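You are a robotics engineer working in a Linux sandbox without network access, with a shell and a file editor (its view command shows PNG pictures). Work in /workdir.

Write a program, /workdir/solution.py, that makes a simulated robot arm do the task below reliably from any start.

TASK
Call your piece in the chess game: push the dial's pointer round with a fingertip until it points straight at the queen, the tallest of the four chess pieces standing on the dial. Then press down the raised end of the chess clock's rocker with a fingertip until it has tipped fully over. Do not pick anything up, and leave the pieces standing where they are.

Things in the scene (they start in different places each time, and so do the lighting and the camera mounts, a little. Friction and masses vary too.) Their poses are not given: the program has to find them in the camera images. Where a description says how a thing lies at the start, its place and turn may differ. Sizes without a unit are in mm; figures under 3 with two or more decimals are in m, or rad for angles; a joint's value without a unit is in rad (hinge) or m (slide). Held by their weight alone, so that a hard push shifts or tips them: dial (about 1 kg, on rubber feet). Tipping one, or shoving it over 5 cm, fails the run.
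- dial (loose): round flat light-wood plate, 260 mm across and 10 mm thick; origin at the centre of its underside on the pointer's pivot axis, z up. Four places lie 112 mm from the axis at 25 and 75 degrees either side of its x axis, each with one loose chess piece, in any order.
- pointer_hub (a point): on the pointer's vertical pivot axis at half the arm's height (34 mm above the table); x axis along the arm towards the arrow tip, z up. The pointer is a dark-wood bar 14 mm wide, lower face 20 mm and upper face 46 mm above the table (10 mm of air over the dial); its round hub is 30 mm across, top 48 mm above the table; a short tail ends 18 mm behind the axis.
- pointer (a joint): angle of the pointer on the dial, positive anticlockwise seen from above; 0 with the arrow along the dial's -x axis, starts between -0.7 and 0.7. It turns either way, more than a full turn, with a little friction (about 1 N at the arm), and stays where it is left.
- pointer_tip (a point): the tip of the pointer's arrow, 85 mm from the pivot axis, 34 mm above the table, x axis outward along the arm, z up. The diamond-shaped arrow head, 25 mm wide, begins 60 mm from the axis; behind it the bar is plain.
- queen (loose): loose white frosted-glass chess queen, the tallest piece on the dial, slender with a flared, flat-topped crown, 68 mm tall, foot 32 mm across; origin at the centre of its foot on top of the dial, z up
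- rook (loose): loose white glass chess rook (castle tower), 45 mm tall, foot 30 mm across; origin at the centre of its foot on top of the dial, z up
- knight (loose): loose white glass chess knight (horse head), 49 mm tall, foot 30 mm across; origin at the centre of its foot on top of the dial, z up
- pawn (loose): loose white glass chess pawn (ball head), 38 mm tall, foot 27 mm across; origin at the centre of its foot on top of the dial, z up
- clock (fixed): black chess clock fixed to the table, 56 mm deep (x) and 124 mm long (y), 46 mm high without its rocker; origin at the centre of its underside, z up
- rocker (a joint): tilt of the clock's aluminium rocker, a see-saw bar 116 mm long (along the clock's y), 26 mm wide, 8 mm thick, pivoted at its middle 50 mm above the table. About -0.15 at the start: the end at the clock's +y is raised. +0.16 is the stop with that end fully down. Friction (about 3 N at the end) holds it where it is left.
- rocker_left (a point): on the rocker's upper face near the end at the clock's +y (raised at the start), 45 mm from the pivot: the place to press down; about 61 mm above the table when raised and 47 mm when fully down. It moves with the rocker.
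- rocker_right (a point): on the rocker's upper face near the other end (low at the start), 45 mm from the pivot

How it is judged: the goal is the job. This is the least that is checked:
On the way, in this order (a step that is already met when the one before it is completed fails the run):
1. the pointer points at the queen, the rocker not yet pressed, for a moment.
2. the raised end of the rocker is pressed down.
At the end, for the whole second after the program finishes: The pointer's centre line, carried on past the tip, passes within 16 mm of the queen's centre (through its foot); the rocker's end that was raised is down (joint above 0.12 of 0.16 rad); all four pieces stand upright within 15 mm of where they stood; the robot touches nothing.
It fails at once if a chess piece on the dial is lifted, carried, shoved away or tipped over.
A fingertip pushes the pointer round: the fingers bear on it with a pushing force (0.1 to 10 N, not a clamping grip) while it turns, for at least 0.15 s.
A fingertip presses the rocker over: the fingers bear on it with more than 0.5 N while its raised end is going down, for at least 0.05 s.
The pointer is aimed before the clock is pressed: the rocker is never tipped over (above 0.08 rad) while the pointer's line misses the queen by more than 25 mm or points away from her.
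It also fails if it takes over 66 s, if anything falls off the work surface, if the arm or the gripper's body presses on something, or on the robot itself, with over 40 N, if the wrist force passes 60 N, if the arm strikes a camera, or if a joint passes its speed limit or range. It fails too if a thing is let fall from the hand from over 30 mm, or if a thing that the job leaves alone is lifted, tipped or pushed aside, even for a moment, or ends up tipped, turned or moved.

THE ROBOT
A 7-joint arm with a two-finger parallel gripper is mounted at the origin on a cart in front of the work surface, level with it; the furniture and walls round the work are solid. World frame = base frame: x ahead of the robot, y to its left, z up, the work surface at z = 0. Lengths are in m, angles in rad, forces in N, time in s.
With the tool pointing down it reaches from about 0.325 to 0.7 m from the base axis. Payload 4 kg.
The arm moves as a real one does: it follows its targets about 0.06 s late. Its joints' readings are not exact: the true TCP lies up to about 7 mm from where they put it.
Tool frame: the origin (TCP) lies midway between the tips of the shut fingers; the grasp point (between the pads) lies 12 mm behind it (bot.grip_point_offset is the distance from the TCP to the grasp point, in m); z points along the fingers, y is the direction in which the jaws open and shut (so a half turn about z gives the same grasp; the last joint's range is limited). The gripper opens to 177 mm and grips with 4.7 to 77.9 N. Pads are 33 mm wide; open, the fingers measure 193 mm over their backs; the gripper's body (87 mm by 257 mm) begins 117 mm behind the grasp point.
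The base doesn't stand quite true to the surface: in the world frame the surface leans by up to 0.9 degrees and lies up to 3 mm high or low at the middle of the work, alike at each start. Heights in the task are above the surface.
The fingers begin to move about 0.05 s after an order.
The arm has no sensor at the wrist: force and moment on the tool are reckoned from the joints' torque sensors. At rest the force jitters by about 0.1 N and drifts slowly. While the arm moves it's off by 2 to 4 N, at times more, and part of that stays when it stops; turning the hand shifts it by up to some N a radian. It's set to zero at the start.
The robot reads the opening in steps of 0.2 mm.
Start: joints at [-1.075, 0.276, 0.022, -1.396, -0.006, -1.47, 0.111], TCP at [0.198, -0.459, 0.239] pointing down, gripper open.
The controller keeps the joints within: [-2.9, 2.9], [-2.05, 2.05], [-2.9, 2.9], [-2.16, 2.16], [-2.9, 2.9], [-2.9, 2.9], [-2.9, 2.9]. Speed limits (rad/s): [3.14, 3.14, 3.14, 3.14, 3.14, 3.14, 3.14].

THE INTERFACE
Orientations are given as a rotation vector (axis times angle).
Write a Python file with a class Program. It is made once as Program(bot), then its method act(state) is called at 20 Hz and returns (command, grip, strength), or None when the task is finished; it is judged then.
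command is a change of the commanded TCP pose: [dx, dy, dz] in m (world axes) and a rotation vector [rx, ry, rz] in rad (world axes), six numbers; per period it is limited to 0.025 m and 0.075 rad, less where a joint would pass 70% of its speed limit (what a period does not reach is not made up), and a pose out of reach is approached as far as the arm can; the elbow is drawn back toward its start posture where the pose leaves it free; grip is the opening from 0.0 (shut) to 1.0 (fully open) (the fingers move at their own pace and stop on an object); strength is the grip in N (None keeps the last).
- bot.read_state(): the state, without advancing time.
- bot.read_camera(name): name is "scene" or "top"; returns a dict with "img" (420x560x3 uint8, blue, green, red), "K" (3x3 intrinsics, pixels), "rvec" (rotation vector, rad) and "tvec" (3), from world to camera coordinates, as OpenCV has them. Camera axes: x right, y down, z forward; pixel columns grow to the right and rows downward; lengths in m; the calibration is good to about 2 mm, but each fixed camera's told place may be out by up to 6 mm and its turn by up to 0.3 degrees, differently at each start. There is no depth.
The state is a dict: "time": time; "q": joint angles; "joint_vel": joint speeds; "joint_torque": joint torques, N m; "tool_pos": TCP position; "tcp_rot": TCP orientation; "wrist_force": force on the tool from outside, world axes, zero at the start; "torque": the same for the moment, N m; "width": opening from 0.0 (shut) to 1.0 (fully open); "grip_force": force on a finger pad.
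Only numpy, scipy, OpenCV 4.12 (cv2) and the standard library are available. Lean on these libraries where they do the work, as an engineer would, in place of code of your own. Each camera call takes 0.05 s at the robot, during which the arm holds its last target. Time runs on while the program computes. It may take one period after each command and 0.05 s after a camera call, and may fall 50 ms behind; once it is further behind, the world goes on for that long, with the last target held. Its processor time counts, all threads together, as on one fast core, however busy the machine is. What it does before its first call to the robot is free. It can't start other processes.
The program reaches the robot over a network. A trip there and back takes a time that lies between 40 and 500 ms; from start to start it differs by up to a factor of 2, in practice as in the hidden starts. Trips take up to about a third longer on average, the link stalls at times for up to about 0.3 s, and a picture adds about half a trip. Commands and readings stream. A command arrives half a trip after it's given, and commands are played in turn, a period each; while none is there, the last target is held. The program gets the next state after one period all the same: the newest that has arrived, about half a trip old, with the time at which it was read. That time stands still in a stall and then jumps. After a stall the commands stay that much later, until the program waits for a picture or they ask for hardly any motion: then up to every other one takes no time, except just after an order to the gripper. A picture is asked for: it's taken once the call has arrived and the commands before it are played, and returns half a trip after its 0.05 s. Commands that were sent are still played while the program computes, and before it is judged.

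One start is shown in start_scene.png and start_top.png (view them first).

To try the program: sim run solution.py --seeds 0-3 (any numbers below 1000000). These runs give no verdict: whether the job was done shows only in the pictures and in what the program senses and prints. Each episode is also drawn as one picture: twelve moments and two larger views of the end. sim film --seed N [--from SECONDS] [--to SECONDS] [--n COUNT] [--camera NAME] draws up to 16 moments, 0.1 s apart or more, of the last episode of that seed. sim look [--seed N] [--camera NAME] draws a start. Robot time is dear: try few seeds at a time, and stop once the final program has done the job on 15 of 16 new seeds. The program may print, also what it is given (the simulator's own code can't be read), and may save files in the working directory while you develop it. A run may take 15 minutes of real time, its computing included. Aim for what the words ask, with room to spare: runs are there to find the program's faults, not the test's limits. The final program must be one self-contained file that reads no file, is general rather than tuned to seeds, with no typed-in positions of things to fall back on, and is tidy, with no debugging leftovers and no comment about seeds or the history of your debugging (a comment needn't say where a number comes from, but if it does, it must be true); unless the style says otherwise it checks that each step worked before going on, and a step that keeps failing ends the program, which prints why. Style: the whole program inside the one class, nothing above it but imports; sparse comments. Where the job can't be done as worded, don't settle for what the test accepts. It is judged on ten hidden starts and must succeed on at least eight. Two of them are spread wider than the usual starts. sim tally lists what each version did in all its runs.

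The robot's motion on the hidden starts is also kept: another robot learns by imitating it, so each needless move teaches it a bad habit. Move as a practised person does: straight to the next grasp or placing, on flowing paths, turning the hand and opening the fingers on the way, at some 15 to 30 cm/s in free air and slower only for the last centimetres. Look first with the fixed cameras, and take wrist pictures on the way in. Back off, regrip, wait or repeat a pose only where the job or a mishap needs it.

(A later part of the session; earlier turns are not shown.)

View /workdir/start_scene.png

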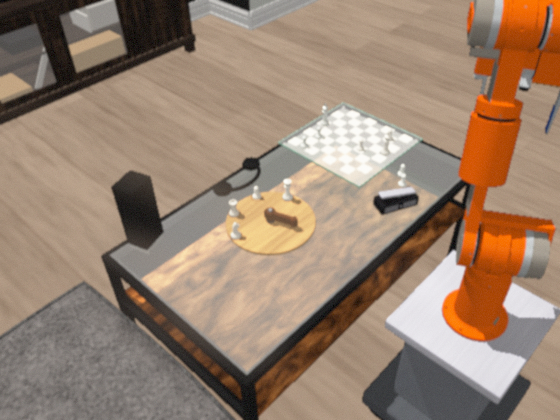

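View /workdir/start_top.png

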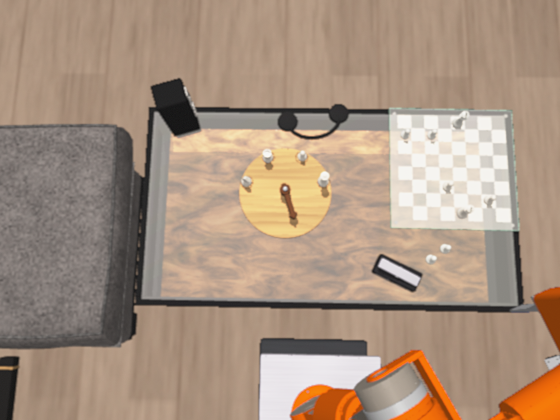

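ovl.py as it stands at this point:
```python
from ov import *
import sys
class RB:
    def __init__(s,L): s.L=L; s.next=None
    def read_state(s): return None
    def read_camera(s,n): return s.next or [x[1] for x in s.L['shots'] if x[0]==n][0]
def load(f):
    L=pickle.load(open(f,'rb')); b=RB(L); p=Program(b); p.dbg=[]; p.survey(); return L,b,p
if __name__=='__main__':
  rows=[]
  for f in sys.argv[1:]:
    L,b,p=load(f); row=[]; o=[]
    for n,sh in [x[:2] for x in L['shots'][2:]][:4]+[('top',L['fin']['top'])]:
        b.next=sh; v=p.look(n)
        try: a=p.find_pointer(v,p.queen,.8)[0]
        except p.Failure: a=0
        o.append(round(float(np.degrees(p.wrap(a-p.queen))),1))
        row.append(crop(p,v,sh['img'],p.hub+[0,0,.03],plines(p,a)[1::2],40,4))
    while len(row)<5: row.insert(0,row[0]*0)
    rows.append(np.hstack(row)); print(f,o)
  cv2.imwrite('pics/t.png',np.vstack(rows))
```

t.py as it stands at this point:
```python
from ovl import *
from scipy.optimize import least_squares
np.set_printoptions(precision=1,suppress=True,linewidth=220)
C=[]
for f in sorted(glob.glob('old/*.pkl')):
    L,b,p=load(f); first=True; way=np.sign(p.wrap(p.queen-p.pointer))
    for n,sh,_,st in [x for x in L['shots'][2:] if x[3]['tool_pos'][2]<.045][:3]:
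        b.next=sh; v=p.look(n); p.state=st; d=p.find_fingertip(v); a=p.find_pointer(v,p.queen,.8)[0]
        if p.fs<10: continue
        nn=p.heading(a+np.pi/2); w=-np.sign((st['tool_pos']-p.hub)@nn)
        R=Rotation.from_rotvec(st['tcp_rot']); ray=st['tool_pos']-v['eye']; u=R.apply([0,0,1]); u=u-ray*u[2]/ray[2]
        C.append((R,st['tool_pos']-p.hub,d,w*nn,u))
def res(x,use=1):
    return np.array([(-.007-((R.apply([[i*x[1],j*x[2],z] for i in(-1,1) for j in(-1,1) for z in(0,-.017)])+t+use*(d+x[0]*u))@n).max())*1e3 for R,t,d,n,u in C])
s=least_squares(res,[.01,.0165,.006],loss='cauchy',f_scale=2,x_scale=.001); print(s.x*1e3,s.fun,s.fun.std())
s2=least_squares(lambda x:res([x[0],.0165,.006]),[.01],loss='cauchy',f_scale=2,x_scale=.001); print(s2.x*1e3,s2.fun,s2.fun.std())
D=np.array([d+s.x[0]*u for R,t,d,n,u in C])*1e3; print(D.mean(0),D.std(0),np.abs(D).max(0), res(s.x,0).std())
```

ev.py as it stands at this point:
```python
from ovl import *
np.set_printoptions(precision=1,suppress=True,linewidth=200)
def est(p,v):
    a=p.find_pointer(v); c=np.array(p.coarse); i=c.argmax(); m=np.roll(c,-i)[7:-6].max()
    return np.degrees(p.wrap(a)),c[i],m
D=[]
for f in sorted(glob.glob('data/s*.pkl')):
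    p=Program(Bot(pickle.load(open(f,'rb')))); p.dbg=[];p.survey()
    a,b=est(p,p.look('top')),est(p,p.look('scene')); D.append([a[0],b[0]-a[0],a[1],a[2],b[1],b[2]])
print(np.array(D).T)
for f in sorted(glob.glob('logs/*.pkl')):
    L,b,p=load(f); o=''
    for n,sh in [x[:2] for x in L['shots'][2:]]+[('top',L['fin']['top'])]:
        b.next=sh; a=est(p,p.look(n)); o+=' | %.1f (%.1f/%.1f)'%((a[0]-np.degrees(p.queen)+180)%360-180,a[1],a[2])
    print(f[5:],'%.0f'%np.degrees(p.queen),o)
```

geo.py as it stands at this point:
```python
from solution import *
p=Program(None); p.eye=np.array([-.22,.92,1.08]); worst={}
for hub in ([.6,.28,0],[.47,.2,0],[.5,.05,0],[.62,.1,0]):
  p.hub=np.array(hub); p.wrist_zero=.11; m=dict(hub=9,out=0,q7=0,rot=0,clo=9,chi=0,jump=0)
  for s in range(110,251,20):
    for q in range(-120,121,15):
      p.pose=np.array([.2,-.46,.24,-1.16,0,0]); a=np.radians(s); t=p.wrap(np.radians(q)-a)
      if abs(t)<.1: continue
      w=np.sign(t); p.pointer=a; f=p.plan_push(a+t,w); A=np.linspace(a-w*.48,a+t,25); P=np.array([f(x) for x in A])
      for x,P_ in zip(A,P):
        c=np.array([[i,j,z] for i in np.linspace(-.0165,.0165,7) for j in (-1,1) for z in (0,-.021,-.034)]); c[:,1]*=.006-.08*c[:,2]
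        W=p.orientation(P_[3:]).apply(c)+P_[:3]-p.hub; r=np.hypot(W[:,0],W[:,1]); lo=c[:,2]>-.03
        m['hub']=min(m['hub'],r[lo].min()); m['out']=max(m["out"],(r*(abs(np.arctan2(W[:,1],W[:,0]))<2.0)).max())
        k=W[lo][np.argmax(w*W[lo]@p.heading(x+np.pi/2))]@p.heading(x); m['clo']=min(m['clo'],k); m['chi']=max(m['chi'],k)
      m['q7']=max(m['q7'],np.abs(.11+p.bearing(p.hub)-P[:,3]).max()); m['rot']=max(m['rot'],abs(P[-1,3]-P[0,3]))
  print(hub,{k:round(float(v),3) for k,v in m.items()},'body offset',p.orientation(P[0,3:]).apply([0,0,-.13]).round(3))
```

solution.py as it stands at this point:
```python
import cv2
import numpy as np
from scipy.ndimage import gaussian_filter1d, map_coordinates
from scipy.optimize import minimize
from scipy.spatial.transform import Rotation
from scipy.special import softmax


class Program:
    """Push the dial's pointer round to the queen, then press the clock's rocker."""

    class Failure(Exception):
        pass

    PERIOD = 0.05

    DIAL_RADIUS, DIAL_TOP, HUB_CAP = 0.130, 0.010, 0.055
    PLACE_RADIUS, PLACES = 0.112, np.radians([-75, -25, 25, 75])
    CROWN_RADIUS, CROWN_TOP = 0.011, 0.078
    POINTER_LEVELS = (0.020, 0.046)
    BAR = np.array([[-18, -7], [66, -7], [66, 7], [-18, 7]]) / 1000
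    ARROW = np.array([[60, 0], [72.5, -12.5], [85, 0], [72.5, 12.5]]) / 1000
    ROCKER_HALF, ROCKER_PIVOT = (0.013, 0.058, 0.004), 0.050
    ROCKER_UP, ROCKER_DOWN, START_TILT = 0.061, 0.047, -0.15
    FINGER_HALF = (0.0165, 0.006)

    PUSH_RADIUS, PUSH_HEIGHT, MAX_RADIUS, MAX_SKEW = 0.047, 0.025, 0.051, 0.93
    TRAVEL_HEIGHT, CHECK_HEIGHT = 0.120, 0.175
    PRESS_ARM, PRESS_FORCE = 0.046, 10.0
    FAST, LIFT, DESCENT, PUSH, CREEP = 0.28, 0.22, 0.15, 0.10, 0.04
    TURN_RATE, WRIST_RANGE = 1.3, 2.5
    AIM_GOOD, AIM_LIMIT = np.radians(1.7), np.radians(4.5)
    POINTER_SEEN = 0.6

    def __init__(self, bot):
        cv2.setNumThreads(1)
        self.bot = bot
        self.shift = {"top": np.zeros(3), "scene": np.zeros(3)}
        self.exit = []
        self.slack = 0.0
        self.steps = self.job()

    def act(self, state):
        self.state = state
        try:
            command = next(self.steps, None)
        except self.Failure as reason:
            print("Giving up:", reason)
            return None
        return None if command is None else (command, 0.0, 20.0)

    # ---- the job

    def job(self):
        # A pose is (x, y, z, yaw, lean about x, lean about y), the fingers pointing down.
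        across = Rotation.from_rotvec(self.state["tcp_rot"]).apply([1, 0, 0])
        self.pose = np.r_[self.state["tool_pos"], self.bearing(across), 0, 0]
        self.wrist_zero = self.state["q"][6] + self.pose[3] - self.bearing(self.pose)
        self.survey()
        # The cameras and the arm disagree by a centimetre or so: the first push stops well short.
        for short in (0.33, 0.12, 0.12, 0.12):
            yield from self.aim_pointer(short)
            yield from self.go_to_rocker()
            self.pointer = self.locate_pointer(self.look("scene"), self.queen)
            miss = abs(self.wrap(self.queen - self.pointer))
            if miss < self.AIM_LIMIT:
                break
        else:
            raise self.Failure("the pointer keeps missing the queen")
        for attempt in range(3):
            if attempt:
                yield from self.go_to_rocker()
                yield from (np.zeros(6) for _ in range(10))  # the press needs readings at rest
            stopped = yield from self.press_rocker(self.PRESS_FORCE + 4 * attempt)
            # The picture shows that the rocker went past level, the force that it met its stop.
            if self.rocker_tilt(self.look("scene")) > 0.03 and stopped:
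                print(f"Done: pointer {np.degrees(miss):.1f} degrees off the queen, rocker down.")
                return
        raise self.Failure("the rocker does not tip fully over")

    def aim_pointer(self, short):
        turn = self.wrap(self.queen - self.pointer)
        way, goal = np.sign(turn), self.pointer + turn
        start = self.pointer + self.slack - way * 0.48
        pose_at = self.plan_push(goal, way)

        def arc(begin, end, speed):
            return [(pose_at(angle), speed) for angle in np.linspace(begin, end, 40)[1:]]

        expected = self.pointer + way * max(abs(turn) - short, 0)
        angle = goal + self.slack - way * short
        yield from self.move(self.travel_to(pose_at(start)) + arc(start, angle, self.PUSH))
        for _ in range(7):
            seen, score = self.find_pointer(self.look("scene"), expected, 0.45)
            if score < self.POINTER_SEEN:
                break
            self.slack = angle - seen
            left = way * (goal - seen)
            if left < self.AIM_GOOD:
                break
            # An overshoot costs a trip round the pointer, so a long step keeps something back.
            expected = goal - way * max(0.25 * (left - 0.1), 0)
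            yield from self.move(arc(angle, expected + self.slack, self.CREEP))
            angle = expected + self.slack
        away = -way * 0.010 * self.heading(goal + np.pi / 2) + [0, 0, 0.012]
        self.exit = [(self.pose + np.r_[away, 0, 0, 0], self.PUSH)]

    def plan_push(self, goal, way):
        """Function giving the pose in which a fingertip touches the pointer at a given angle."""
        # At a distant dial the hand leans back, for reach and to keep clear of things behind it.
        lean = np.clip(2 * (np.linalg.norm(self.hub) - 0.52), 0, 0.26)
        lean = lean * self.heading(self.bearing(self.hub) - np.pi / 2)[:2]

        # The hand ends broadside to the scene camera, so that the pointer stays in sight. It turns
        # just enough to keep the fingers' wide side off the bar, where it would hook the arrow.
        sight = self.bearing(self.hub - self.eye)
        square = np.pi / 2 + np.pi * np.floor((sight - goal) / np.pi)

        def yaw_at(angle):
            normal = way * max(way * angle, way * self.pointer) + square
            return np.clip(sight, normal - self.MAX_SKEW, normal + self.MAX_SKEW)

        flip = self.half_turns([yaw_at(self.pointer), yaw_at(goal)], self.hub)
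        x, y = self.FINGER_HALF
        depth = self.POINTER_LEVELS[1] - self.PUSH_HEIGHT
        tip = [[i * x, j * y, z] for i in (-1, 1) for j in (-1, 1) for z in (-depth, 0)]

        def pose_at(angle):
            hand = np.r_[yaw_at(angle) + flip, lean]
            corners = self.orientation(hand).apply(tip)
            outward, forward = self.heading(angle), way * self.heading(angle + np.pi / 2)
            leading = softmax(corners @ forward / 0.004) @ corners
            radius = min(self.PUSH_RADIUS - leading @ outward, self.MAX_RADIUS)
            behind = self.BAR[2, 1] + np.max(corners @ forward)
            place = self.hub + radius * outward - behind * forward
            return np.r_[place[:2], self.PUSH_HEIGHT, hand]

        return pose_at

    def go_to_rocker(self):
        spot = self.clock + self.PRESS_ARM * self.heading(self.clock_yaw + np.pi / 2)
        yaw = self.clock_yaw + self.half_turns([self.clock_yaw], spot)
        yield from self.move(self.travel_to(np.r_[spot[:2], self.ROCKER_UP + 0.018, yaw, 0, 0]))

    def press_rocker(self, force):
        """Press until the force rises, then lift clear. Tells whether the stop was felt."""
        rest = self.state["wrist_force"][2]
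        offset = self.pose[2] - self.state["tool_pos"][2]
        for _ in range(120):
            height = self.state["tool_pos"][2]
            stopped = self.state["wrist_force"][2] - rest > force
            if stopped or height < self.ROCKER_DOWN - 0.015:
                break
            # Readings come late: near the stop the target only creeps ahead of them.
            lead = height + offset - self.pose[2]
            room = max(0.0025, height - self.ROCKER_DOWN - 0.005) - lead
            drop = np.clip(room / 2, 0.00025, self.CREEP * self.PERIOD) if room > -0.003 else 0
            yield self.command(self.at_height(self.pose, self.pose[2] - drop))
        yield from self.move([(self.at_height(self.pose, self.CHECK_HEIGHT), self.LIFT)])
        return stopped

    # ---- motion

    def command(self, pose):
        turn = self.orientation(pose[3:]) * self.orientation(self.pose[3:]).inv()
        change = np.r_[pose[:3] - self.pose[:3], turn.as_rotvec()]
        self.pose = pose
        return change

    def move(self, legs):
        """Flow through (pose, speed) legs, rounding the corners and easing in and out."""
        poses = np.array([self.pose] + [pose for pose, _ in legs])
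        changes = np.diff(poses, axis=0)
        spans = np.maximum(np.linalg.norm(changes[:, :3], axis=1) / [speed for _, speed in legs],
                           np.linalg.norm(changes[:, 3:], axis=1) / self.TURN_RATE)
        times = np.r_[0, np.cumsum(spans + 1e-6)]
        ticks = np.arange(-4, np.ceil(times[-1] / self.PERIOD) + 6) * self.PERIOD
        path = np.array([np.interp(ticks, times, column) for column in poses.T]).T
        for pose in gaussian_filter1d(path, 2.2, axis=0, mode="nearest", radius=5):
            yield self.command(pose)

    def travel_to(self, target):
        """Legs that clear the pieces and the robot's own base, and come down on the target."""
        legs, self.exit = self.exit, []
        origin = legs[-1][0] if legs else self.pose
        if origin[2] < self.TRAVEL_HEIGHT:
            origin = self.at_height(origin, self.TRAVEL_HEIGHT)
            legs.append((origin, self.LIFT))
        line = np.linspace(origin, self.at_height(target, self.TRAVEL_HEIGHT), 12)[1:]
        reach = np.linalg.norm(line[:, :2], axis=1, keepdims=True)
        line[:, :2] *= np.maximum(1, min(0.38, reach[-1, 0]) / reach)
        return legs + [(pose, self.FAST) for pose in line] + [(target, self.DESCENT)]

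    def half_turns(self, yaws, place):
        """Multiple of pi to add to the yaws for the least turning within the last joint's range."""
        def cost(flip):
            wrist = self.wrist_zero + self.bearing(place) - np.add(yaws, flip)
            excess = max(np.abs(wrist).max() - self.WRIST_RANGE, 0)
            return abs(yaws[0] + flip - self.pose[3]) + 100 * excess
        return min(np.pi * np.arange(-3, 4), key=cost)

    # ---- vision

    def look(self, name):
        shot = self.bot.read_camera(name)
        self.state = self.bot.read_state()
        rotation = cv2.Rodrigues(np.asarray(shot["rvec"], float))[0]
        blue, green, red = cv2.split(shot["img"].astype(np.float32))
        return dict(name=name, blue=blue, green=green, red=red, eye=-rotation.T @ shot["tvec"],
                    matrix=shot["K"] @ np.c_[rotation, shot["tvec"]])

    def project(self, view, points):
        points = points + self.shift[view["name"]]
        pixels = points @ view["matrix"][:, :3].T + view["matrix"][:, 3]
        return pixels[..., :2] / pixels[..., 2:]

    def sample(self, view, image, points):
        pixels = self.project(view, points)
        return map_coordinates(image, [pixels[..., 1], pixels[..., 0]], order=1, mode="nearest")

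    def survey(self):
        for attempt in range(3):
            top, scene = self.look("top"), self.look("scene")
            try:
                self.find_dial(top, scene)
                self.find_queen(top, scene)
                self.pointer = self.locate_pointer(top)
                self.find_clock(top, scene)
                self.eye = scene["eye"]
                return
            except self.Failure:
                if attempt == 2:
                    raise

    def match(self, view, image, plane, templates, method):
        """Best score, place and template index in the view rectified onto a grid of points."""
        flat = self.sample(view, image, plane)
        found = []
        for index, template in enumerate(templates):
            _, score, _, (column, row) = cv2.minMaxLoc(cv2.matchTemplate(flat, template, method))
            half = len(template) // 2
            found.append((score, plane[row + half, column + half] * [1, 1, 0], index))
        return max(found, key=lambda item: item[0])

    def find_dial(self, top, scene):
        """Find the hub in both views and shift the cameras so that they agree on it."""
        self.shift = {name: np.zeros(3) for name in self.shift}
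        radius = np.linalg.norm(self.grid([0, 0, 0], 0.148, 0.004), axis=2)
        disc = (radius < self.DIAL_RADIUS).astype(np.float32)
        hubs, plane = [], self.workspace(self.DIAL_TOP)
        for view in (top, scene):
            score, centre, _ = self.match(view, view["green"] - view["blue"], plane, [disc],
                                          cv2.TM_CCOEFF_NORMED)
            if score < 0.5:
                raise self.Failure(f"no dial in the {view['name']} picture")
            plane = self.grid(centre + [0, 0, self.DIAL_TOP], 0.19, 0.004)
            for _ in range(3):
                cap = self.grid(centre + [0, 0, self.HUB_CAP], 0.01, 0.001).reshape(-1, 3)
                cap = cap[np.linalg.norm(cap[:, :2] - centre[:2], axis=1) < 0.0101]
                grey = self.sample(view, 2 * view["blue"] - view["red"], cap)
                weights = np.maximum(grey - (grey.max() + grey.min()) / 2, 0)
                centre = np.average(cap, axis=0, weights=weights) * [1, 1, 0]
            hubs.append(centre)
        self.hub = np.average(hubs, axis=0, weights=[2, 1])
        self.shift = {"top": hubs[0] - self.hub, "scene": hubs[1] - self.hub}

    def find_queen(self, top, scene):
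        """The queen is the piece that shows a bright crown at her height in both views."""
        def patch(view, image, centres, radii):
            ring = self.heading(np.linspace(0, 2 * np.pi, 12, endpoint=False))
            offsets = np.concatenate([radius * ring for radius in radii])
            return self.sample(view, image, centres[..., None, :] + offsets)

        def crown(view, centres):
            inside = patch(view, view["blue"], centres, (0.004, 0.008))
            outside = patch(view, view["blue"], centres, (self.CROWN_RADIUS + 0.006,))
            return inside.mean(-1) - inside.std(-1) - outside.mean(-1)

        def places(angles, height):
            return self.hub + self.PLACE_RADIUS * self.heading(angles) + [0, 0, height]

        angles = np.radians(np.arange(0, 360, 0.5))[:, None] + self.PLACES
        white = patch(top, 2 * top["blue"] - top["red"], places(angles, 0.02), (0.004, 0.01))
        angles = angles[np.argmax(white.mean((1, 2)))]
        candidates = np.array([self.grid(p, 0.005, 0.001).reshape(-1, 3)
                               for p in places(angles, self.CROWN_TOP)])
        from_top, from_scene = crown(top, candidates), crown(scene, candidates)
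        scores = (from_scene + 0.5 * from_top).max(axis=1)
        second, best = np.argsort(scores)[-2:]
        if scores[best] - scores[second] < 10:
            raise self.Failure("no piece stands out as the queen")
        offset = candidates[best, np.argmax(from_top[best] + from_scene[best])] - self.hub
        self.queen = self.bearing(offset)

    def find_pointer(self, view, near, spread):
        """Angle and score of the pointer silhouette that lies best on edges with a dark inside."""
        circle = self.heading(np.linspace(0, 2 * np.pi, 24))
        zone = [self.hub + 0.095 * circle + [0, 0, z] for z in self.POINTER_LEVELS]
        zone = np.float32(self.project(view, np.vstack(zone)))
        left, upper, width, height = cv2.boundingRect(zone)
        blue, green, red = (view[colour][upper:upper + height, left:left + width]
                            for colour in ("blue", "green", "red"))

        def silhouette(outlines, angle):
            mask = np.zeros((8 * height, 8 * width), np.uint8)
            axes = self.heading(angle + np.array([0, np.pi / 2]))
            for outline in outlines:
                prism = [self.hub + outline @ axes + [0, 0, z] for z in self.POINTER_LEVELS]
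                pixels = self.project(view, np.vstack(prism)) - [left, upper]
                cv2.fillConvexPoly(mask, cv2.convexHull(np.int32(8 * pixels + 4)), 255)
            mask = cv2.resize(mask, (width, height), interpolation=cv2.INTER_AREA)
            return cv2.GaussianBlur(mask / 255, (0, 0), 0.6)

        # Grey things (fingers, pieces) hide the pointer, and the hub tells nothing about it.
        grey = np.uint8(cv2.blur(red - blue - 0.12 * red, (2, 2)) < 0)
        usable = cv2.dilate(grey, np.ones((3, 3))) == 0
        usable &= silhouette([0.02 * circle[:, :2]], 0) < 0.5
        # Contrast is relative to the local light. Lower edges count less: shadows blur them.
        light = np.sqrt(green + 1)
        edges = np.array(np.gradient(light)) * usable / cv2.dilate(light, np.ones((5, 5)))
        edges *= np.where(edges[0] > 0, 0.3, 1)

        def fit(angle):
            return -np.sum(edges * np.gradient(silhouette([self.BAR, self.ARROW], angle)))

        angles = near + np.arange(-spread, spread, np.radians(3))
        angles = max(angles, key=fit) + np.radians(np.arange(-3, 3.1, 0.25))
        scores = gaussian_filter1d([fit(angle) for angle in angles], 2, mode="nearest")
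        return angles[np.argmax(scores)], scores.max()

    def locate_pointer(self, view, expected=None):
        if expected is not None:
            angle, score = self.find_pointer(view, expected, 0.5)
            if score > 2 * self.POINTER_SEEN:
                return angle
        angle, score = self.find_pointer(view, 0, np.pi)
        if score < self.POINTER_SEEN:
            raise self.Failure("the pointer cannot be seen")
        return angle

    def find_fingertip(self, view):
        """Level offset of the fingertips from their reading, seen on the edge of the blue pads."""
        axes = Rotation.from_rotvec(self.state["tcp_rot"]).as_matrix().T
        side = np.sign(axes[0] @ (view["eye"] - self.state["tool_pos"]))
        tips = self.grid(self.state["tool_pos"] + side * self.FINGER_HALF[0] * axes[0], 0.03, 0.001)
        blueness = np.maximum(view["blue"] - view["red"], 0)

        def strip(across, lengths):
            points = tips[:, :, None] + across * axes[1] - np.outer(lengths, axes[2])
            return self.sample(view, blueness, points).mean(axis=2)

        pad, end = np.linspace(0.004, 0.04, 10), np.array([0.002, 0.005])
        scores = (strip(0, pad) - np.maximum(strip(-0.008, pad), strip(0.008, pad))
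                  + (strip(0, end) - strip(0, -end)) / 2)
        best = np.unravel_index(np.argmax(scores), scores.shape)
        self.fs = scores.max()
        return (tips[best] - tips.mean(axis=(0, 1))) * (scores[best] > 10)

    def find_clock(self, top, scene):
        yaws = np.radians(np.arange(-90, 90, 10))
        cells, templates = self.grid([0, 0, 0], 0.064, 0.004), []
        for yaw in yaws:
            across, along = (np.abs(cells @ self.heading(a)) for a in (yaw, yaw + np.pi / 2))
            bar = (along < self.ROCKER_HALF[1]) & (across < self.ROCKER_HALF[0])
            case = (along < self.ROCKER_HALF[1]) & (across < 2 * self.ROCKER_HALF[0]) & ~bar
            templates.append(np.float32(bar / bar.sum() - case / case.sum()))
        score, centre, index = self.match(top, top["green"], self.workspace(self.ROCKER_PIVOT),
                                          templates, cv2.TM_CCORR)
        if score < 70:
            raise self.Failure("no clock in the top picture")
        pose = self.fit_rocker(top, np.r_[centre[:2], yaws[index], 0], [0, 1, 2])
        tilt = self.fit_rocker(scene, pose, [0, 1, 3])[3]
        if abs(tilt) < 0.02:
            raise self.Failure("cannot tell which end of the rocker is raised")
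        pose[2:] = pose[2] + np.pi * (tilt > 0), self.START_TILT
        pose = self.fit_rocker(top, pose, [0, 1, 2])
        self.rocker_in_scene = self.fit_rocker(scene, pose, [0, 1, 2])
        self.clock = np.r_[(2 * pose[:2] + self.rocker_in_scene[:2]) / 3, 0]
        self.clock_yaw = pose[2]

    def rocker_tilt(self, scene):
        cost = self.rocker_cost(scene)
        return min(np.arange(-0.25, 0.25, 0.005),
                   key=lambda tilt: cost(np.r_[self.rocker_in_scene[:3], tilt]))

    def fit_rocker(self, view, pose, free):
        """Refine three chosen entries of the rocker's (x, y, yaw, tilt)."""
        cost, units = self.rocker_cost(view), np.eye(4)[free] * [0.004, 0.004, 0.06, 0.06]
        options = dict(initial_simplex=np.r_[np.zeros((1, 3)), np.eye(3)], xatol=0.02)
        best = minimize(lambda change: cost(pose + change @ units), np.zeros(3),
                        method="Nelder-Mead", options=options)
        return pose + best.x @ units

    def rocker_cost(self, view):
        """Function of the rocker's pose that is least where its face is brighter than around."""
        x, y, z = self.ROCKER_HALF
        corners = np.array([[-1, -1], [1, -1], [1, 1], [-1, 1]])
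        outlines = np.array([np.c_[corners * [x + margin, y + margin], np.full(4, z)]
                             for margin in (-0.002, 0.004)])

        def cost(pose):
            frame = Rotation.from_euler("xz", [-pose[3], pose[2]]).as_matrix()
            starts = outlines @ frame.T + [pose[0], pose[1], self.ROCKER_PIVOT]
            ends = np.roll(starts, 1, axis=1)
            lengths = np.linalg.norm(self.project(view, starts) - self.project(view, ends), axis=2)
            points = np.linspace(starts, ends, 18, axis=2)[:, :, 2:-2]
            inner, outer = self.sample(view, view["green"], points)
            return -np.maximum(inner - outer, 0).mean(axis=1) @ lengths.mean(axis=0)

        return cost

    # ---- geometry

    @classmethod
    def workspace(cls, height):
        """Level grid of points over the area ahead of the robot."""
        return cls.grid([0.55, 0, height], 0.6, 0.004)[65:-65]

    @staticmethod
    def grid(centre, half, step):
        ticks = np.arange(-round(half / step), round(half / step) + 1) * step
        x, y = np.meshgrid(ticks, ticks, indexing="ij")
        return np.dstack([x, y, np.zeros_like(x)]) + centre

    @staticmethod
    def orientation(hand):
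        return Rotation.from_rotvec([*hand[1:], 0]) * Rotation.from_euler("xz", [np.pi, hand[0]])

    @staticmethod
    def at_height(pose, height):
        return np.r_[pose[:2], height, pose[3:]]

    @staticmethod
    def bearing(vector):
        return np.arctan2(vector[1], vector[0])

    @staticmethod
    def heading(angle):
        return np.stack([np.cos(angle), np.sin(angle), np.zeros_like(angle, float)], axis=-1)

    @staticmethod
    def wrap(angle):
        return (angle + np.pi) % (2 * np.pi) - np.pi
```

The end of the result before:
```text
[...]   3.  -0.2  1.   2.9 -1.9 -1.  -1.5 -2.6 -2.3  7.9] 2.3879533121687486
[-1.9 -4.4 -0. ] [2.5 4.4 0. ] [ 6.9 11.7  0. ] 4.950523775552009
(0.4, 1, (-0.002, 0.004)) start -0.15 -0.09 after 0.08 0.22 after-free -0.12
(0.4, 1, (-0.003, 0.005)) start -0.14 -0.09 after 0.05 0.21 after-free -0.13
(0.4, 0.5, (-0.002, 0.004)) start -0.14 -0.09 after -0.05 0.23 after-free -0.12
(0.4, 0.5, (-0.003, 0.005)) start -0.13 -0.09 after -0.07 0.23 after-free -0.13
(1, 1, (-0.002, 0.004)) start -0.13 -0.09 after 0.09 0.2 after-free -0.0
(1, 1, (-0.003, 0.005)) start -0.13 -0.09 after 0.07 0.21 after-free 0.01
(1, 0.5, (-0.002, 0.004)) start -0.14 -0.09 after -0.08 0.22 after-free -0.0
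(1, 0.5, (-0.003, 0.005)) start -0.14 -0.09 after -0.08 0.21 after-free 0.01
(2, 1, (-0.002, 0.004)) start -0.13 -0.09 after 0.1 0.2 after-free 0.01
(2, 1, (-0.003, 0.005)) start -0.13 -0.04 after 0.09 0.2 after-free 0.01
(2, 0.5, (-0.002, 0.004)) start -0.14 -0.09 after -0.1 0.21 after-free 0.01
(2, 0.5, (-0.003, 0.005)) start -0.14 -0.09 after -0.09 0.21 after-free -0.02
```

```bash
cd /workdir; for t in 4.5 4.9 5.3 5.7; do sim film --seed 210 --from $t --to $(python3 -c "print($t+0.3)") --n 4; done; python3 - <<'E'
import cv2,glob,os,numpy as np
F=sorted(glob.glob('pics/part_*_210.png'),key=os.path.getmtime)[-4:]
print([cv2.imread(f).shape for f in F])
rows=[]
for f in F:
    im=cv2.imread(f); H,W=im.shape[:2]; n=4 if W/H>3 else 2; w=W//n; h=w*3//4; r=[]
    for k in range(4):
        t=im[(k//n)*h:(k//n+1)*h,(k%n)*w:(k%n+1)*w]; s=w/300
        r.append(cv2.resize(t[int(95*s):int(155*s),int(105*s):int(170*s)],(455,420),interpolation=cv2.INTER_CUBIC))
    rows.append(np.hstack(r))
cv2.imwrite('pics/t.png',np.vstack(rows))
E
```

View /workdir/pics/t.png

```text
picture: /workdir/pics/part_3_210.png
picture: /workdir/pics/part_4_210.png
picture: /workdir/pics/part_5_210.png
picture: /workdir/pics/part_6_210.png
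[(900, 1200, 3), (900, 1200, 3), (900, 1200, 3), (900, 1200, 3)]
```

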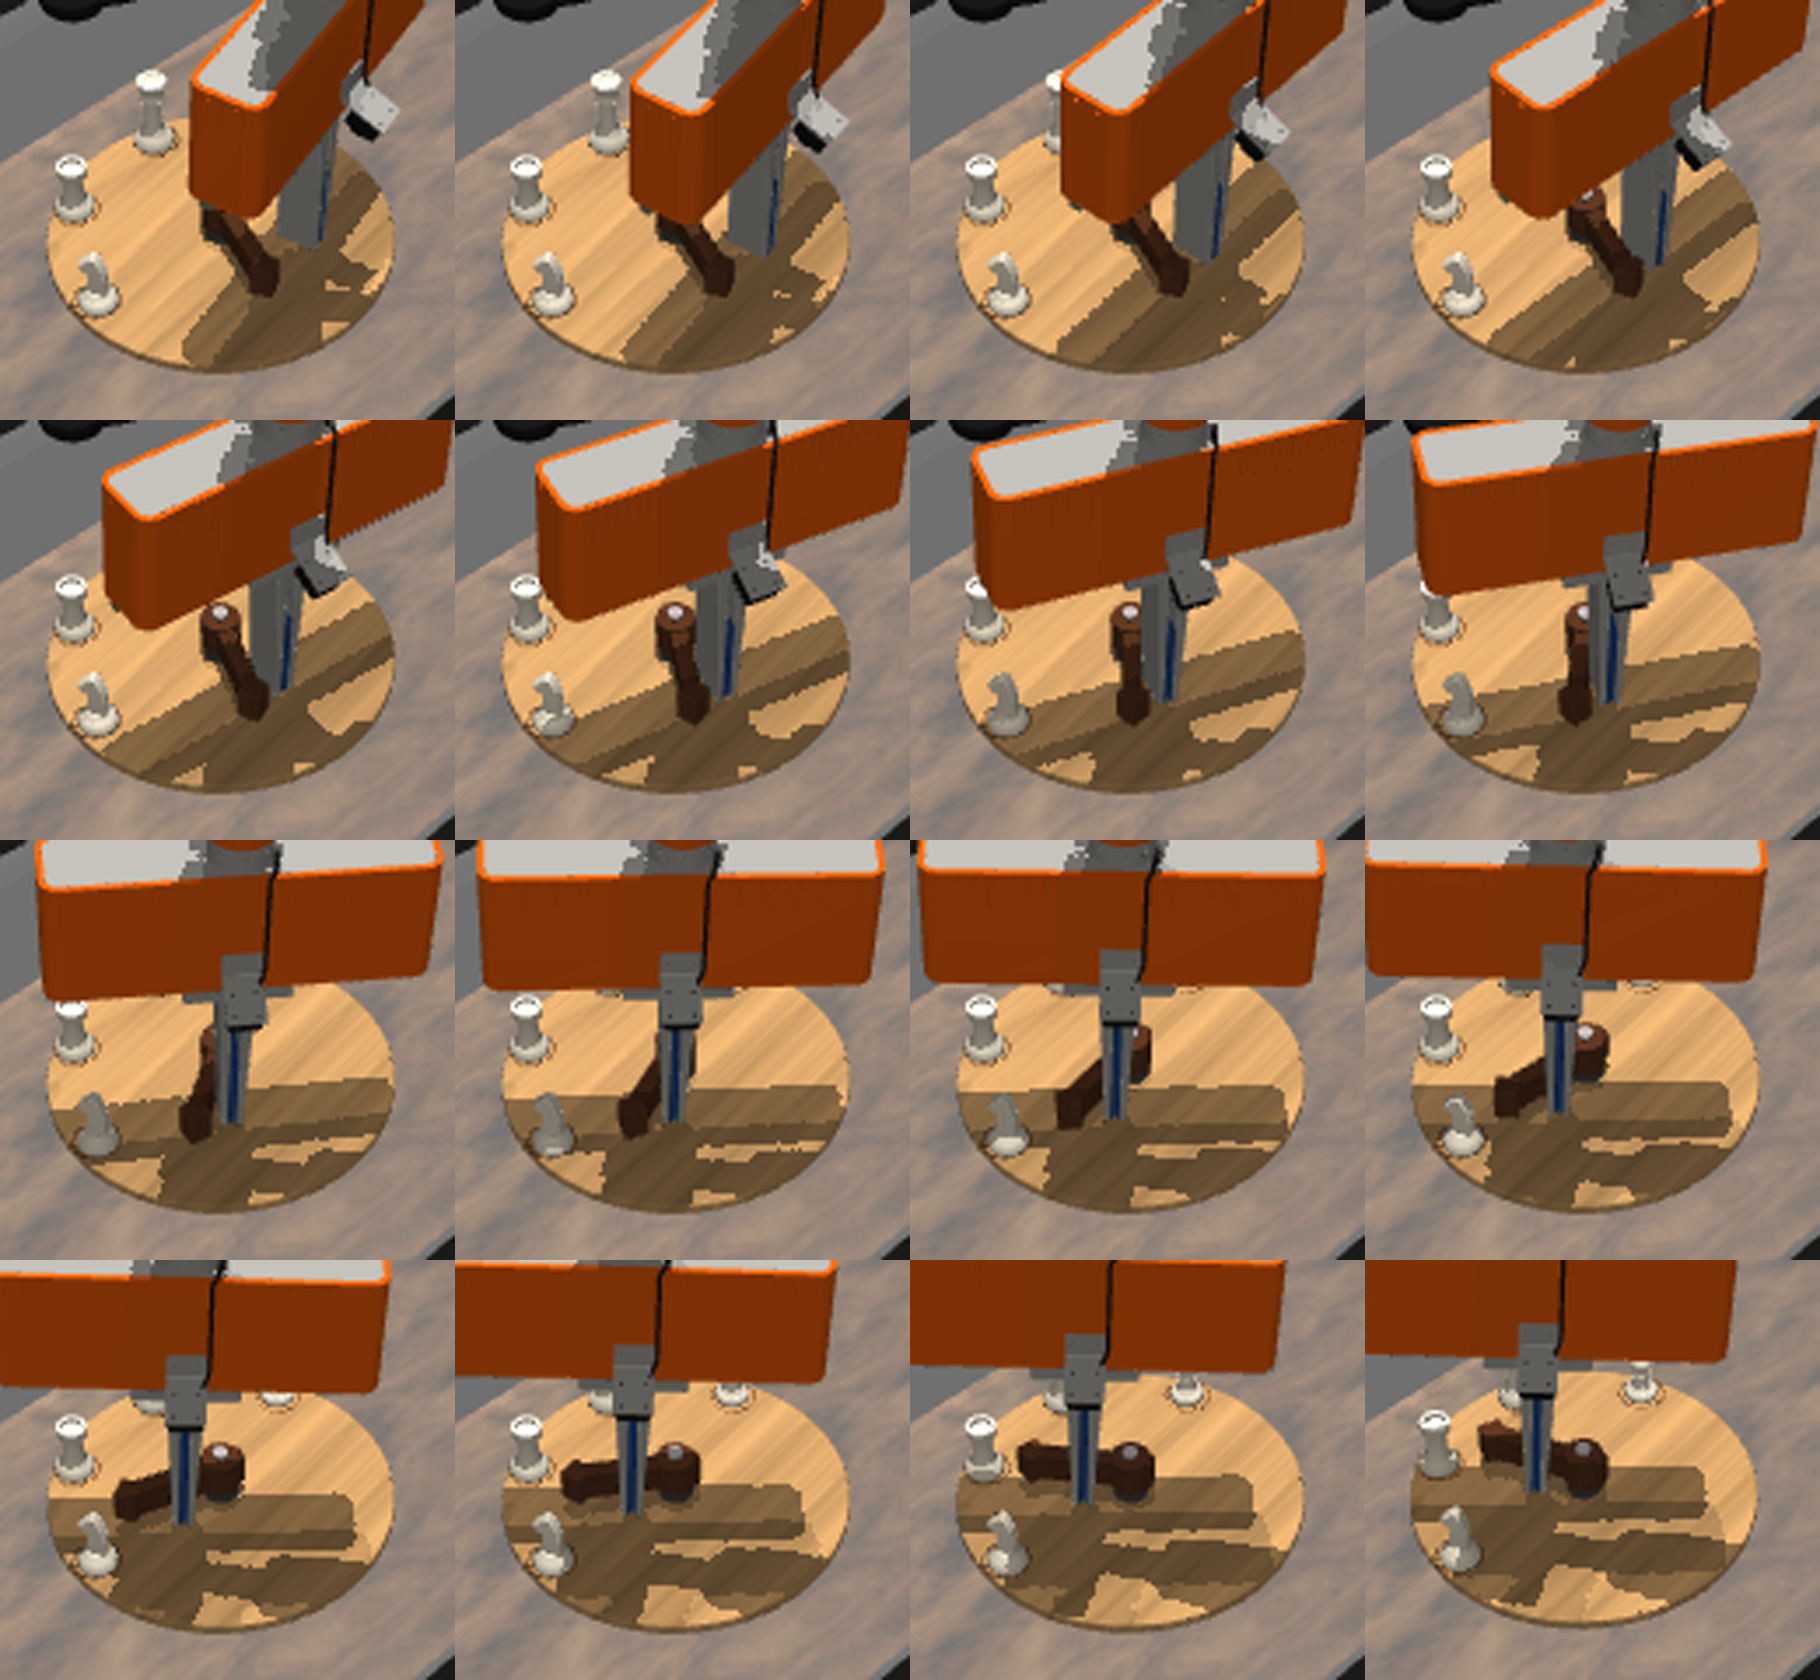

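```bash
cd /workdir; python3 - <<'E'
s=open('solution.py').read()
def rep(a,b):
    global s
    assert s.count(a)==1,a
    s=s.replace(a,b)
def between(a,b,new):
    global s
    i=s.index(a); j=s.index(b,i); s=s[:i]+new+s[j:]
between("            ends = np.roll(starts","        return cost\n",'''            points = np.linspace(starts, np.roll(starts, 1, axis=1), 18, axis=2)[:, :, 2:-2]
            inner, outer = self.sample(view, view["green"], points)
            # Seen end-on, only the two ends show the tilt, so they count double.
            return -np.maximum(inner - outer, 0).mean(axis=1) @ [1, 2, 1, 2]

''')
rep('view["blue"] - view["red"], 0)','view["blue"] - view["red"], -20)')
open('solution.py','w').write(s)
E
cat >> t.py <<'E'
print('scores',np.sort(FS).round())
E
sed -i 's/^C=\[\]/C=[];FS=[]/; s/        if p.fs<10: continue/        FS.append(p.fs)/' t.py; python3 t.py
```

```text
[13.7 14.   5.3] [-0.2 -0.3 -0.3  1.1 -0.3 -1.   4.2  2.7  2.1 -2.2 -2.5 -2.7 -0.5  1.8 -1.7 -2.1 -2.7  1.2  0.5  1.6  2.7 -0.1 -1.1 -0.8  4.   3.1  3.5 -0.6 -0.7 -0.6  0.   0.6  0.6 -0.9  0.8  3.2  4.4 -2.1 -1.2 -1.9  0.9  0.9  2.8
  1.1  3.7 -1.3  0.9  8.2 -2.4  0.  -1.7 -2.  -1.2 11.3] 2.6405273804159575
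[16.9] [-0.7 -1.3 -1.3 -0.9 -1.2 -1.6  3.9  2.4  1.7 -2.9 -4.1 -4.7 -3.5 -3.  -1.9 -2.6 -3.3  1.8  0.7  1.9  2.9 -0.6 -2.6 -2.9  4.2  3.3  3.6 -0.6 -1.2 -1.3 -0.4  0.5  0.6 -1.1  1.3  1.5  0.5 -2.8 -2.4 -3.2  0.5  0.1  1.8
  1.8  4.2 -1.2  1.2  2.7 -2.4 -0.4 -2.1 -2.1 -0.6  5.7] 2.3852529984713478
[-1.8 -3.9 -0. ] [2.5 4.3 0. ] [ 7.1 11.6  0. ] 4.896080012822314
scores [26. 29. 30. 30. 34. 35. 36. 36. 39. 39. 45. 46. 48. 49. 51. 52. 54. 55. 55. 55. 56. 56. 57. 57. 57. 58. 58. 59. 60. 61. 62. 64. 64. 65. 66. 68. 68. 69. 69. 70. 70. 71. 73. 74. 78. 79. 81. 82. 82. 82. 84. 85. 87. 98.]
```

```bash
cd /workdir; python3 - <<'E'
s=open('solution.py').read()
def rep(a,b):
    global s
    assert s.count(a)==1,a
    s=s.replace(a,b)
def between(a,b,new):
    global s
    i=s.index(a); j=s.index(b,i); s=s[:i]+new+s[j:]
rep("FINGER_HALF = (0.0165, 0.006)","FINGER_HALF, PAD_FADE = (0.015, 0.0055), 0.013")
rep("0.047, 0.025, 0.051, 0.93","0.052, 0.025, 0.056, 0.93")
rep("TRAVEL_HEIGHT, CHECK_HEIGHT = 0.120, 0.175","SIGHT_HEIGHT, TRAVEL_HEIGHT, CHECK_HEIGHT = 0.075, 0.120, 0.175")
rep("0.15, 0.10, 0.04","0.15, 0.09, 0.04")
rep("        self.slack = 0.0\n","        self.tip_error = np.zeros(3)\n        self.slack = 0.0\n")
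between("        # The cameras and the arm disagree","            yield from self.go_to_rocker()\n            self.pointer","""        for attempt in range(4):
            yield from self.aim_pointer(first=attempt == 0)
""")
between("    def aim_pointer","        for _ in range(7)",'''    def aim_pointer(self, first):
        turn = self.wrap(self.queen - self.pointer)
        way, goal = np.sign(turn), self.pointer + turn
        start = self.pointer + self.slack - way * 0.4
        pose_at = self.plan_push(goal, way)

        def arc(begin, end, speed):
            return [(pose_at(angle), speed) for angle in np.linspace(begin, end, 40)[1:]]

        if first:
            yield from self.sight_fingertip(pose_at(start))
            entry = [(pose_at(start), self.DESCENT)]
        else:
            entry = self.travel_to(pose_at(start))

        # An overshoot costs a trip round the pointer, so the push stops short for a look.
        short = 0.2 if first else 0.1
        expected = self.pointer + way * max(abs(turn) - short, 0)
        angle = goal + self.slack - way * short
        yield from self.move(entry + arc(start, angle, self.PUSH))
''')
rep('expected, 0.45)','expected, 0.4)')
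between("            # An overshoot costs a trip round the pointer, so a long","            yield from self.move(arc(angle","            expected = goal - way * max(0.3 * (left - 0.2), 0)\n")
rep('''    def plan_push''','''    def sight_fingertip(self, entry):
        """Halt above the entry, pads showing, to learn how far the cameras and the arm disagree."""
        edge_on = self.bearing(self.hub - self.eye) + np.pi * np.arange(-2, 3)
        yaws = np.clip(entry[3], edge_on - 0.6, edge_on + 0.6)
        pose = self.at_height(entry, self.SIGHT_HEIGHT)
        pose[3] = min(yaws, key=lambda yaw: abs(yaw - self.pose[3]) + 2 * abs(yaw - entry[3]))
        yield from self.move(self.travel_to(pose))
        for _ in range(3):
            error, score = self.find_fingertip(self.look("scene"))
            if score > 15 and np.linalg.norm(error) < 0.025:
                self.tip_error = error
                return
        print("The fingertips cannot be seen; going by the arm's readings.")

    def plan_push''')
rep("place = self.hub + radius","place = self.hub - self.tip_error + radius")
rep("spot = self.clock + self","spot = self.clock - self.tip_error + self")
between("    def find_fingertip","        def strip",'''    def find_fingertip(self, view):
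        """Level offset of the fingertips from their reading, and its score, by the blue pads."""
        tcp, axes = self.state["tool_pos"], Rotation.from_rotvec(self.state["tcp_rot"]).as_matrix().T
        near_side = np.sign(axes[0] @ (view["eye"] - tcp)) * self.FINGER_HALF[0] * axes[0]
        offsets = self.grid([0, 0, 0], 0.03, 0.001).reshape(-1, 3)
        pad_ends = tcp + near_side - self.PAD_FADE * axes[2] + offsets
        blueness = np.maximum(view["blue"] - view["red"], -20)

''')
rep("tips[:, :, None] + across","pad_ends[:, None] + across"); rep("blueness, points).mean(axis=2)","blueness, points).mean(axis=1)")
between("        best = np.unravel_index","\n    def find_clock","        return offsets[np.argmax(scores)], scores.max()\n")
open('solution.py','w').write(s)
s=open('wrap.txt').read()
rep("    def rocker_tilt","    def find_fingertip(self, v):\n        r = super().find_fingertip(v); print('tip', (r[0] * 1000).round(), round(r[1])); return r\n    def rocker_tilt")
open('wrap.txt','w').write(s)
E
sed -i 's/range(110,251,20)/range(110,251,20)/' geo.py; python3 geo.py && python3 -c "
from ovl import *
for f in glob.glob('old/*.pkl')[:8]+glob.glob('logs/*.pkl'):
    L,b,p=load(f); _,b.next,_,st=L['shots'][2]; v=p.look('scene'); p.state=st; print(p.find_fingertip(v),p.clock_yaw)
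" && mv logs/* old && cat solution.py wrap.txt > dev.py && sim run dev.py --seeds 209-211,107,105,0 | grep -v -e printed -e drawn; sim tally | tail -2
```

```text
[0.6, 0.28, 0] {'hub': 0.034, 'out': 0.085, 'q7': 2.409, 'rot': 3.054, 'clo': 0.038, 'chi': 0.06, 'jump': 0.0} body offset [-0.03  -0.014  0.126]
[0.47, 0.2, 0] {'hub': 0.035, 'out': 0.079, 'q7': 2.375, 'rot': 3.054, 'clo': 0.041, 'chi': 0.06, 'jump': 0.0} body offset [-0.   -0.    0.13]
[0.5, 0.05, 0] {'hub': 0.035, 'out': 0.079, 'q7': 2.351, 'rot': 3.054, 'clo': 0.041, 'chi': 0.06, 'jump': 0.0} body offset [-0.   -0.    0.13]
[0.62, 0.1, 0] {'hub': 0.034, 'out': 0.083, 'q7': 2.64, 'rot': 3.054, 'clo': 0.04, 'chi': 0.059, 'jump': 0.0} body offset [-0.028 -0.004  0.127]
(array([-0.005,  0.003,  0.   ]), np.float32(55.43852)) -0.09350500751846176
(array([-0.004,  0.003,  0.   ]), np.float32(83.2954)) 0.005288652579117686
(array([-0.003, -0.01 ,  0.   ]), np.float32(67.46727)) -0.05344262083753967
(array([-0.007, -0.003,  0.   ]), np.float32(48.723015)) 0.4334186186147543
(array([-0.002, -0.007,  0.   ]), np.float32(71.167274)) 0.2168313768653431
(array([-0.001, -0.003,  0.   ]), np.float32(58.536602)) 0.39592811250696264
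(array([-0.004,  0.   ,  0.   ]), np.float32(60.39489)) 0.22870017027336648
(array([-0.001, -0.002,  0.   ]), np.float32(56.41343)) 0.016677340855597918
(array([-0.006, -0.01 ,  0.   ]), np.float32(68.50752)) -0.13293367726796254
seed 209: ran (16.02 s, 0.09 s of it while the program computed)
  peaks (forces smoothed over 0.04 s; joint_speed as a share of its limit): {'wrist_N': 18.05, 'joint_speed': 0.45}
    t=0.5 top err 81.7 score 4.0
    tip [ -1. -11.   0.] 62
    t=6.7 scene err 16.5 score 2.6
    t=7.9 scene err 0.9 score 2.7
    t=10.6 scene err 1.1 score 3.8
    tilt 0.165
    Done: pointer 1.1 degrees off the queen, rocker down.
    FINAL t=14.7 top err 0.3 score 3.4
    logs/92367.pkl [0.531 0.245 0.   ] 43 [ 0.518 -0.067  0.   ] 0.32 qmax [1.08 0.59 0.48 1.98 0.2  1.47 1.49]
seed 210: ran (17.81 s, 0.09 s of it while the program computed)
  peaks (forces smoothed over 0.04 s; joint_speed as a share of its limit): {'wrist_N': 21.26, 'joint_speed': 0.44}
    t=0.6 top err 177.3 score 4.0
    tip [ -2. -13.   0.] 49
    t=7.8 scene err 11.8 score 2.2
    t=8.9 scene err -1.3 score 2.4
    t=11.9 scene err -2.6 score 3.4
    tilt 0.155
    Done: pointer 2.6 degrees off the queen, rocker down.
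    FINAL t=16.4 top err -2.9 score 4.4
    logs/89917.pkl [0.506 0.198 0.   ] -16 [ 0.429 -0.169  0.   ] -0.13 qmax [1.08 0.59 0.46 1.96 0.16 1.47 1.41]
seed 211: ran (17.87 s, 0.09 s of it while the program computed)
  peaks (forces smoothed over 0.04 s; joint_speed as a share of its limit): {'wrist_N': 18.37, 'joint_speed': 0.56}
    t=0.4 top err 153.4 score 3.1
    tip [-3. -8.  0.] 42
    t=7.9 scene err 7.3 score 1.9
    t=8.8 scene err 3.1 score 1.9
    t=9.7 scene err -2.7 score 1.8
    t=12.6 scene err -2.1 score 2.8
    tilt 0.145
    Done: pointer 2.1 degrees off the queen, rocker down.
    FINAL t=16.5 top err 0.3 score 3.8
    logs/136318.pkl [0.5   0.246 0.   ] 36 [ 0.564 -0.008  0.   ] 0.67 qmax [1.08 0.6  0.47 1.96 0.18 1.47 1.43]
seed 107: ran (17.82 s, 0.1 s of it while the program computed)
  peaks (forces smoothed over 0.04 s; joint_speed as a share of its limit): {'wrist_N': 12.65, 'joint_speed': 0.49}
    t=0.5 top err -152.2 score 4.0
    tip [ 0. -9.  0.] 54
    t=7.7 scene err -14.4 score 3.0
    t=8.8 scene err 4.7 score 2.5
    t=12.3 scene err 4.1 score 3.2
    tilt 0.150
    Done: pointer 4.1 degrees off the queen, rocker down.
    FINAL t=16.4 top err 2.8 score 3.9
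    logs/77572.pkl [0.513 0.175 0.   ] -10 [ 0.569 -0.078  0.   ] -0.05 qmax [1.08 0.58 0.47 1.95 0.27 1.47 1.87]
seed 105: ran (16.74 s, 0.11 s of it while the program computed)
  peaks (forces smoothed over 0.04 s; joint_speed as a share of its limit): {'wrist_N': 18.48, 'joint_speed': 0.51}
    t=0.4 top err 128.6 score 4.3
    tip [ 4. -2.  0.] 24
    t=7.6 scene err 15.8 score 2.7
    t=8.7 scene err -0.9 score 3.0
    t=11.4 scene err -0.1 score 3.8
    tilt 0.165
    Done: pointer 0.1 degrees off the queen, rocker down.
    FINAL t=15.4 top err -1.4 score 4.6
    logs/151536.pkl [0.522 0.18  0.   ] 76 [ 0.501 -0.058  0.   ] 0.19 qmax [1.08 0.53 0.42 1.92 0.18 1.47 1.32]
seed 0: ran (16.74 s, 0.1 s of it while the program computed)
  peaks (forces smoothed over 0.04 s; joint_speed as a share of its limit): {'wrist_N': 17.78, 'joint_speed': 0.29}
    t=0.5 top err -139.5 score 3.7
    tip [ 0. -7.  0.] 48
    t=7.6 scene err -17.1 score 2.0
    t=8.7 scene err -1.6 score 2.1
    t=11.4 scene err -1.1 score 2.5
    tilt 0.130
    Done: pointer 1.1 degrees off the queen, rocker down.
    FINAL t=15.4 top err -1.2 score 4.5
    logs/124147.pkl [0.595 0.267 0.   ] -59 [ 0.508 -0.093  0.   ] -0.09 qmax [1.08 0.52 0.45 1.95 0.29 1.47 1.8 ]
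6 run
version 15, dev.py: 6 runs, on seeds 0,105,107,209-211; peak wrist force 21 N, highest fall 0 mm, largest shift of a thing to be left alone 0 mm
The program as it stands hasn't run.
```

```bash
cd /workdir; cat > t.py <<'E'
from ovl import *
for f in sorted(glob.glob('logs/*.pkl'))+sorted(glob.glob('old/*.pkl')):
    L,b,p=load(f); w=np.sign(p.wrap(p.queen-p.pointer)); o=''
    for n,sh,k,st in [x for x in L['shots'][2:] if x[3]['tool_pos'][2]<.045][:3]:
        b.next=sh; a=p.find_pointer(p.look(n),p.queen,.8)[0]; t=w*p.heading(a+np.pi/2); c=L['log'][k-1][1]
        o+=' | left %5.1f lag %4.1f,%4.1f'%(w*np.degrees(p.queen-a),(st['tool_pos']-c)@t*1e3,(L['log'][k+3][0]['tool_pos']-c)@t*1e3)
    print('%-16s %4.0f %2d'%(f,np.degrees(p.queen),w),o)
E
python3 t.py
```

```text
logs/124147.pkl   -59  1  | left  17.1 lag -1.1,-1.1 | left   1.6 lag -1.9,-1.9
logs/136318.pkl    36 -1  | left   7.2 lag  2.0, 1.9 | left   2.9 lag -0.5,-0.0 | left  -2.8 lag  0.6, 0.6
logs/151536.pkl    76 -1  | left  15.7 lag -2.6,-2.0 | left  -0.8 lag -0.1,-0.1
logs/77572.pkl    -10  1  | left  14.3 lag -3.0,-2.5 | left  -4.7 lag -1.2,-1.2
logs/89917.pkl    -16 -1  | left  11.7 lag  1.5, 1.5 | left  -1.3 lag  1.8, 1.8
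logs/92367.pkl     43 -1  | left  16.4 lag  0.8, 0.8 | left   0.7 lag  1.0, 1.0
old/108533.pkl    -51  1  | left  24.3 lag -1.7,-1.5 | left   2.6 lag -1.3,-1.4 | left   0.3 lag -1.6,-1.6
old/118114.pkl    106 -1  | left  24.4 lag -1.9,-1.6 | left   5.9 lag -1.3,-1.3 | left   0.7 lag -1.3,-1.3
old/119907.pkl    -19  1  | left -14.4 lag -1.6,-1.7 | left -10.9 lag -1.2,-1.3 | left  -5.4 lag -1.9,-1.9
old/124147.pkl    -59  1  | left  26.8 lag -0.7,-0.7 | left   8.8 lag -1.7,-1.8 | left   0.6 lag -1.3,-1.4
old/129188.pkl     -2  1  | left  22.1 lag -2.0,-2.0 | left  -1.2 lag -0.3,-0.6
old/130059.pkl    -90  1  | left  19.6 lag  0.5, 0.2 | left   7.3 lag -0.8,-0.8 | left   1.8 lag -1.0,-1.0
old/133533.pkl    -19 -1  | left  15.9 lag  1.7, 1.7 | left   0.9 lag  1.8, 1.7
old/136318.pkl     36 -1  | left  16.7 lag  0.5, 0.5 | left  -2.6 lag  0.5, 0.5
old/139356.pkl    -56  1  | left  29.3 lag -1.0,-0.9 | left  11.6 lag -1.7,-1.7 | left   1.6 lag -1.2,-1.2
old/144109.pkl     -4 -1  | left   9.7 lag  2.5, 2.2 | left   2.9 lag  2.1, 2.1 | left  -0.6 lag  1.2, 1.2
old/148947.pkl    -89  1  | left  21.1 lag  0.4, 0.3 | left   5.1 lag -0.5,-0.6 | left   0.6 lag -1.1,-1.1
old/151536.pkl     76 -1  | left  17.4 lag -1.7,-1.3 | left   2.9 lag -0.4,-0.5 | left   0.7 lag -0.8,-0.8
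old/71006.pkl      50 -1  | left  27.7 lag -3.0,-2.3 | left   0.9 lag  0.9, 0.8
old/77572.pkl     -10  1  | left  35.1 lag -3.6,-2.9 | left   1.8 lag -1.0,-1.0
old/86570.pkl     -56  1  | left  21.6 lag -1.2,-1.2 | left   3.3 lag -1.0,-1.3 | left   1.3 lag -1.6,-1.6
old/89482.pkl     -77  1  | left  20.6 lag -0.0, 0.0 | left   6.8 lag -1.0,-1.0 | left  -0.7 lag -1.3,-1.3
old/89917.pkl     -16 -1  | left   6.7 lag  1.9, 1.9 | left  -1.1 lag  1.1, 1.4
old/91680.pkl      16 -1  | left  12.9 lag  1.4, 1.4 | left  -2.6 lag  1.7, 1.6
old/92367.pkl      43 -1  | left  23.2 lag -1.3,-1.1 | left  -6.1 lag  1.5, 1.4 | left  -1.8 lag -0.4, 0.3
old/94303.pkl     -97  1  | left  21.1 lag  0.8, 0.6 | left   5.1 lag -0.3,-0.3 | left   1.8 lag -0.8,-0.9
old/97391.pkl      58 -1  | left  17.9 lag -0.9,-0.7 | left  -9.1 lag  0.9, 0.9 | left  -6.3 lag -0.3,-0.3
```

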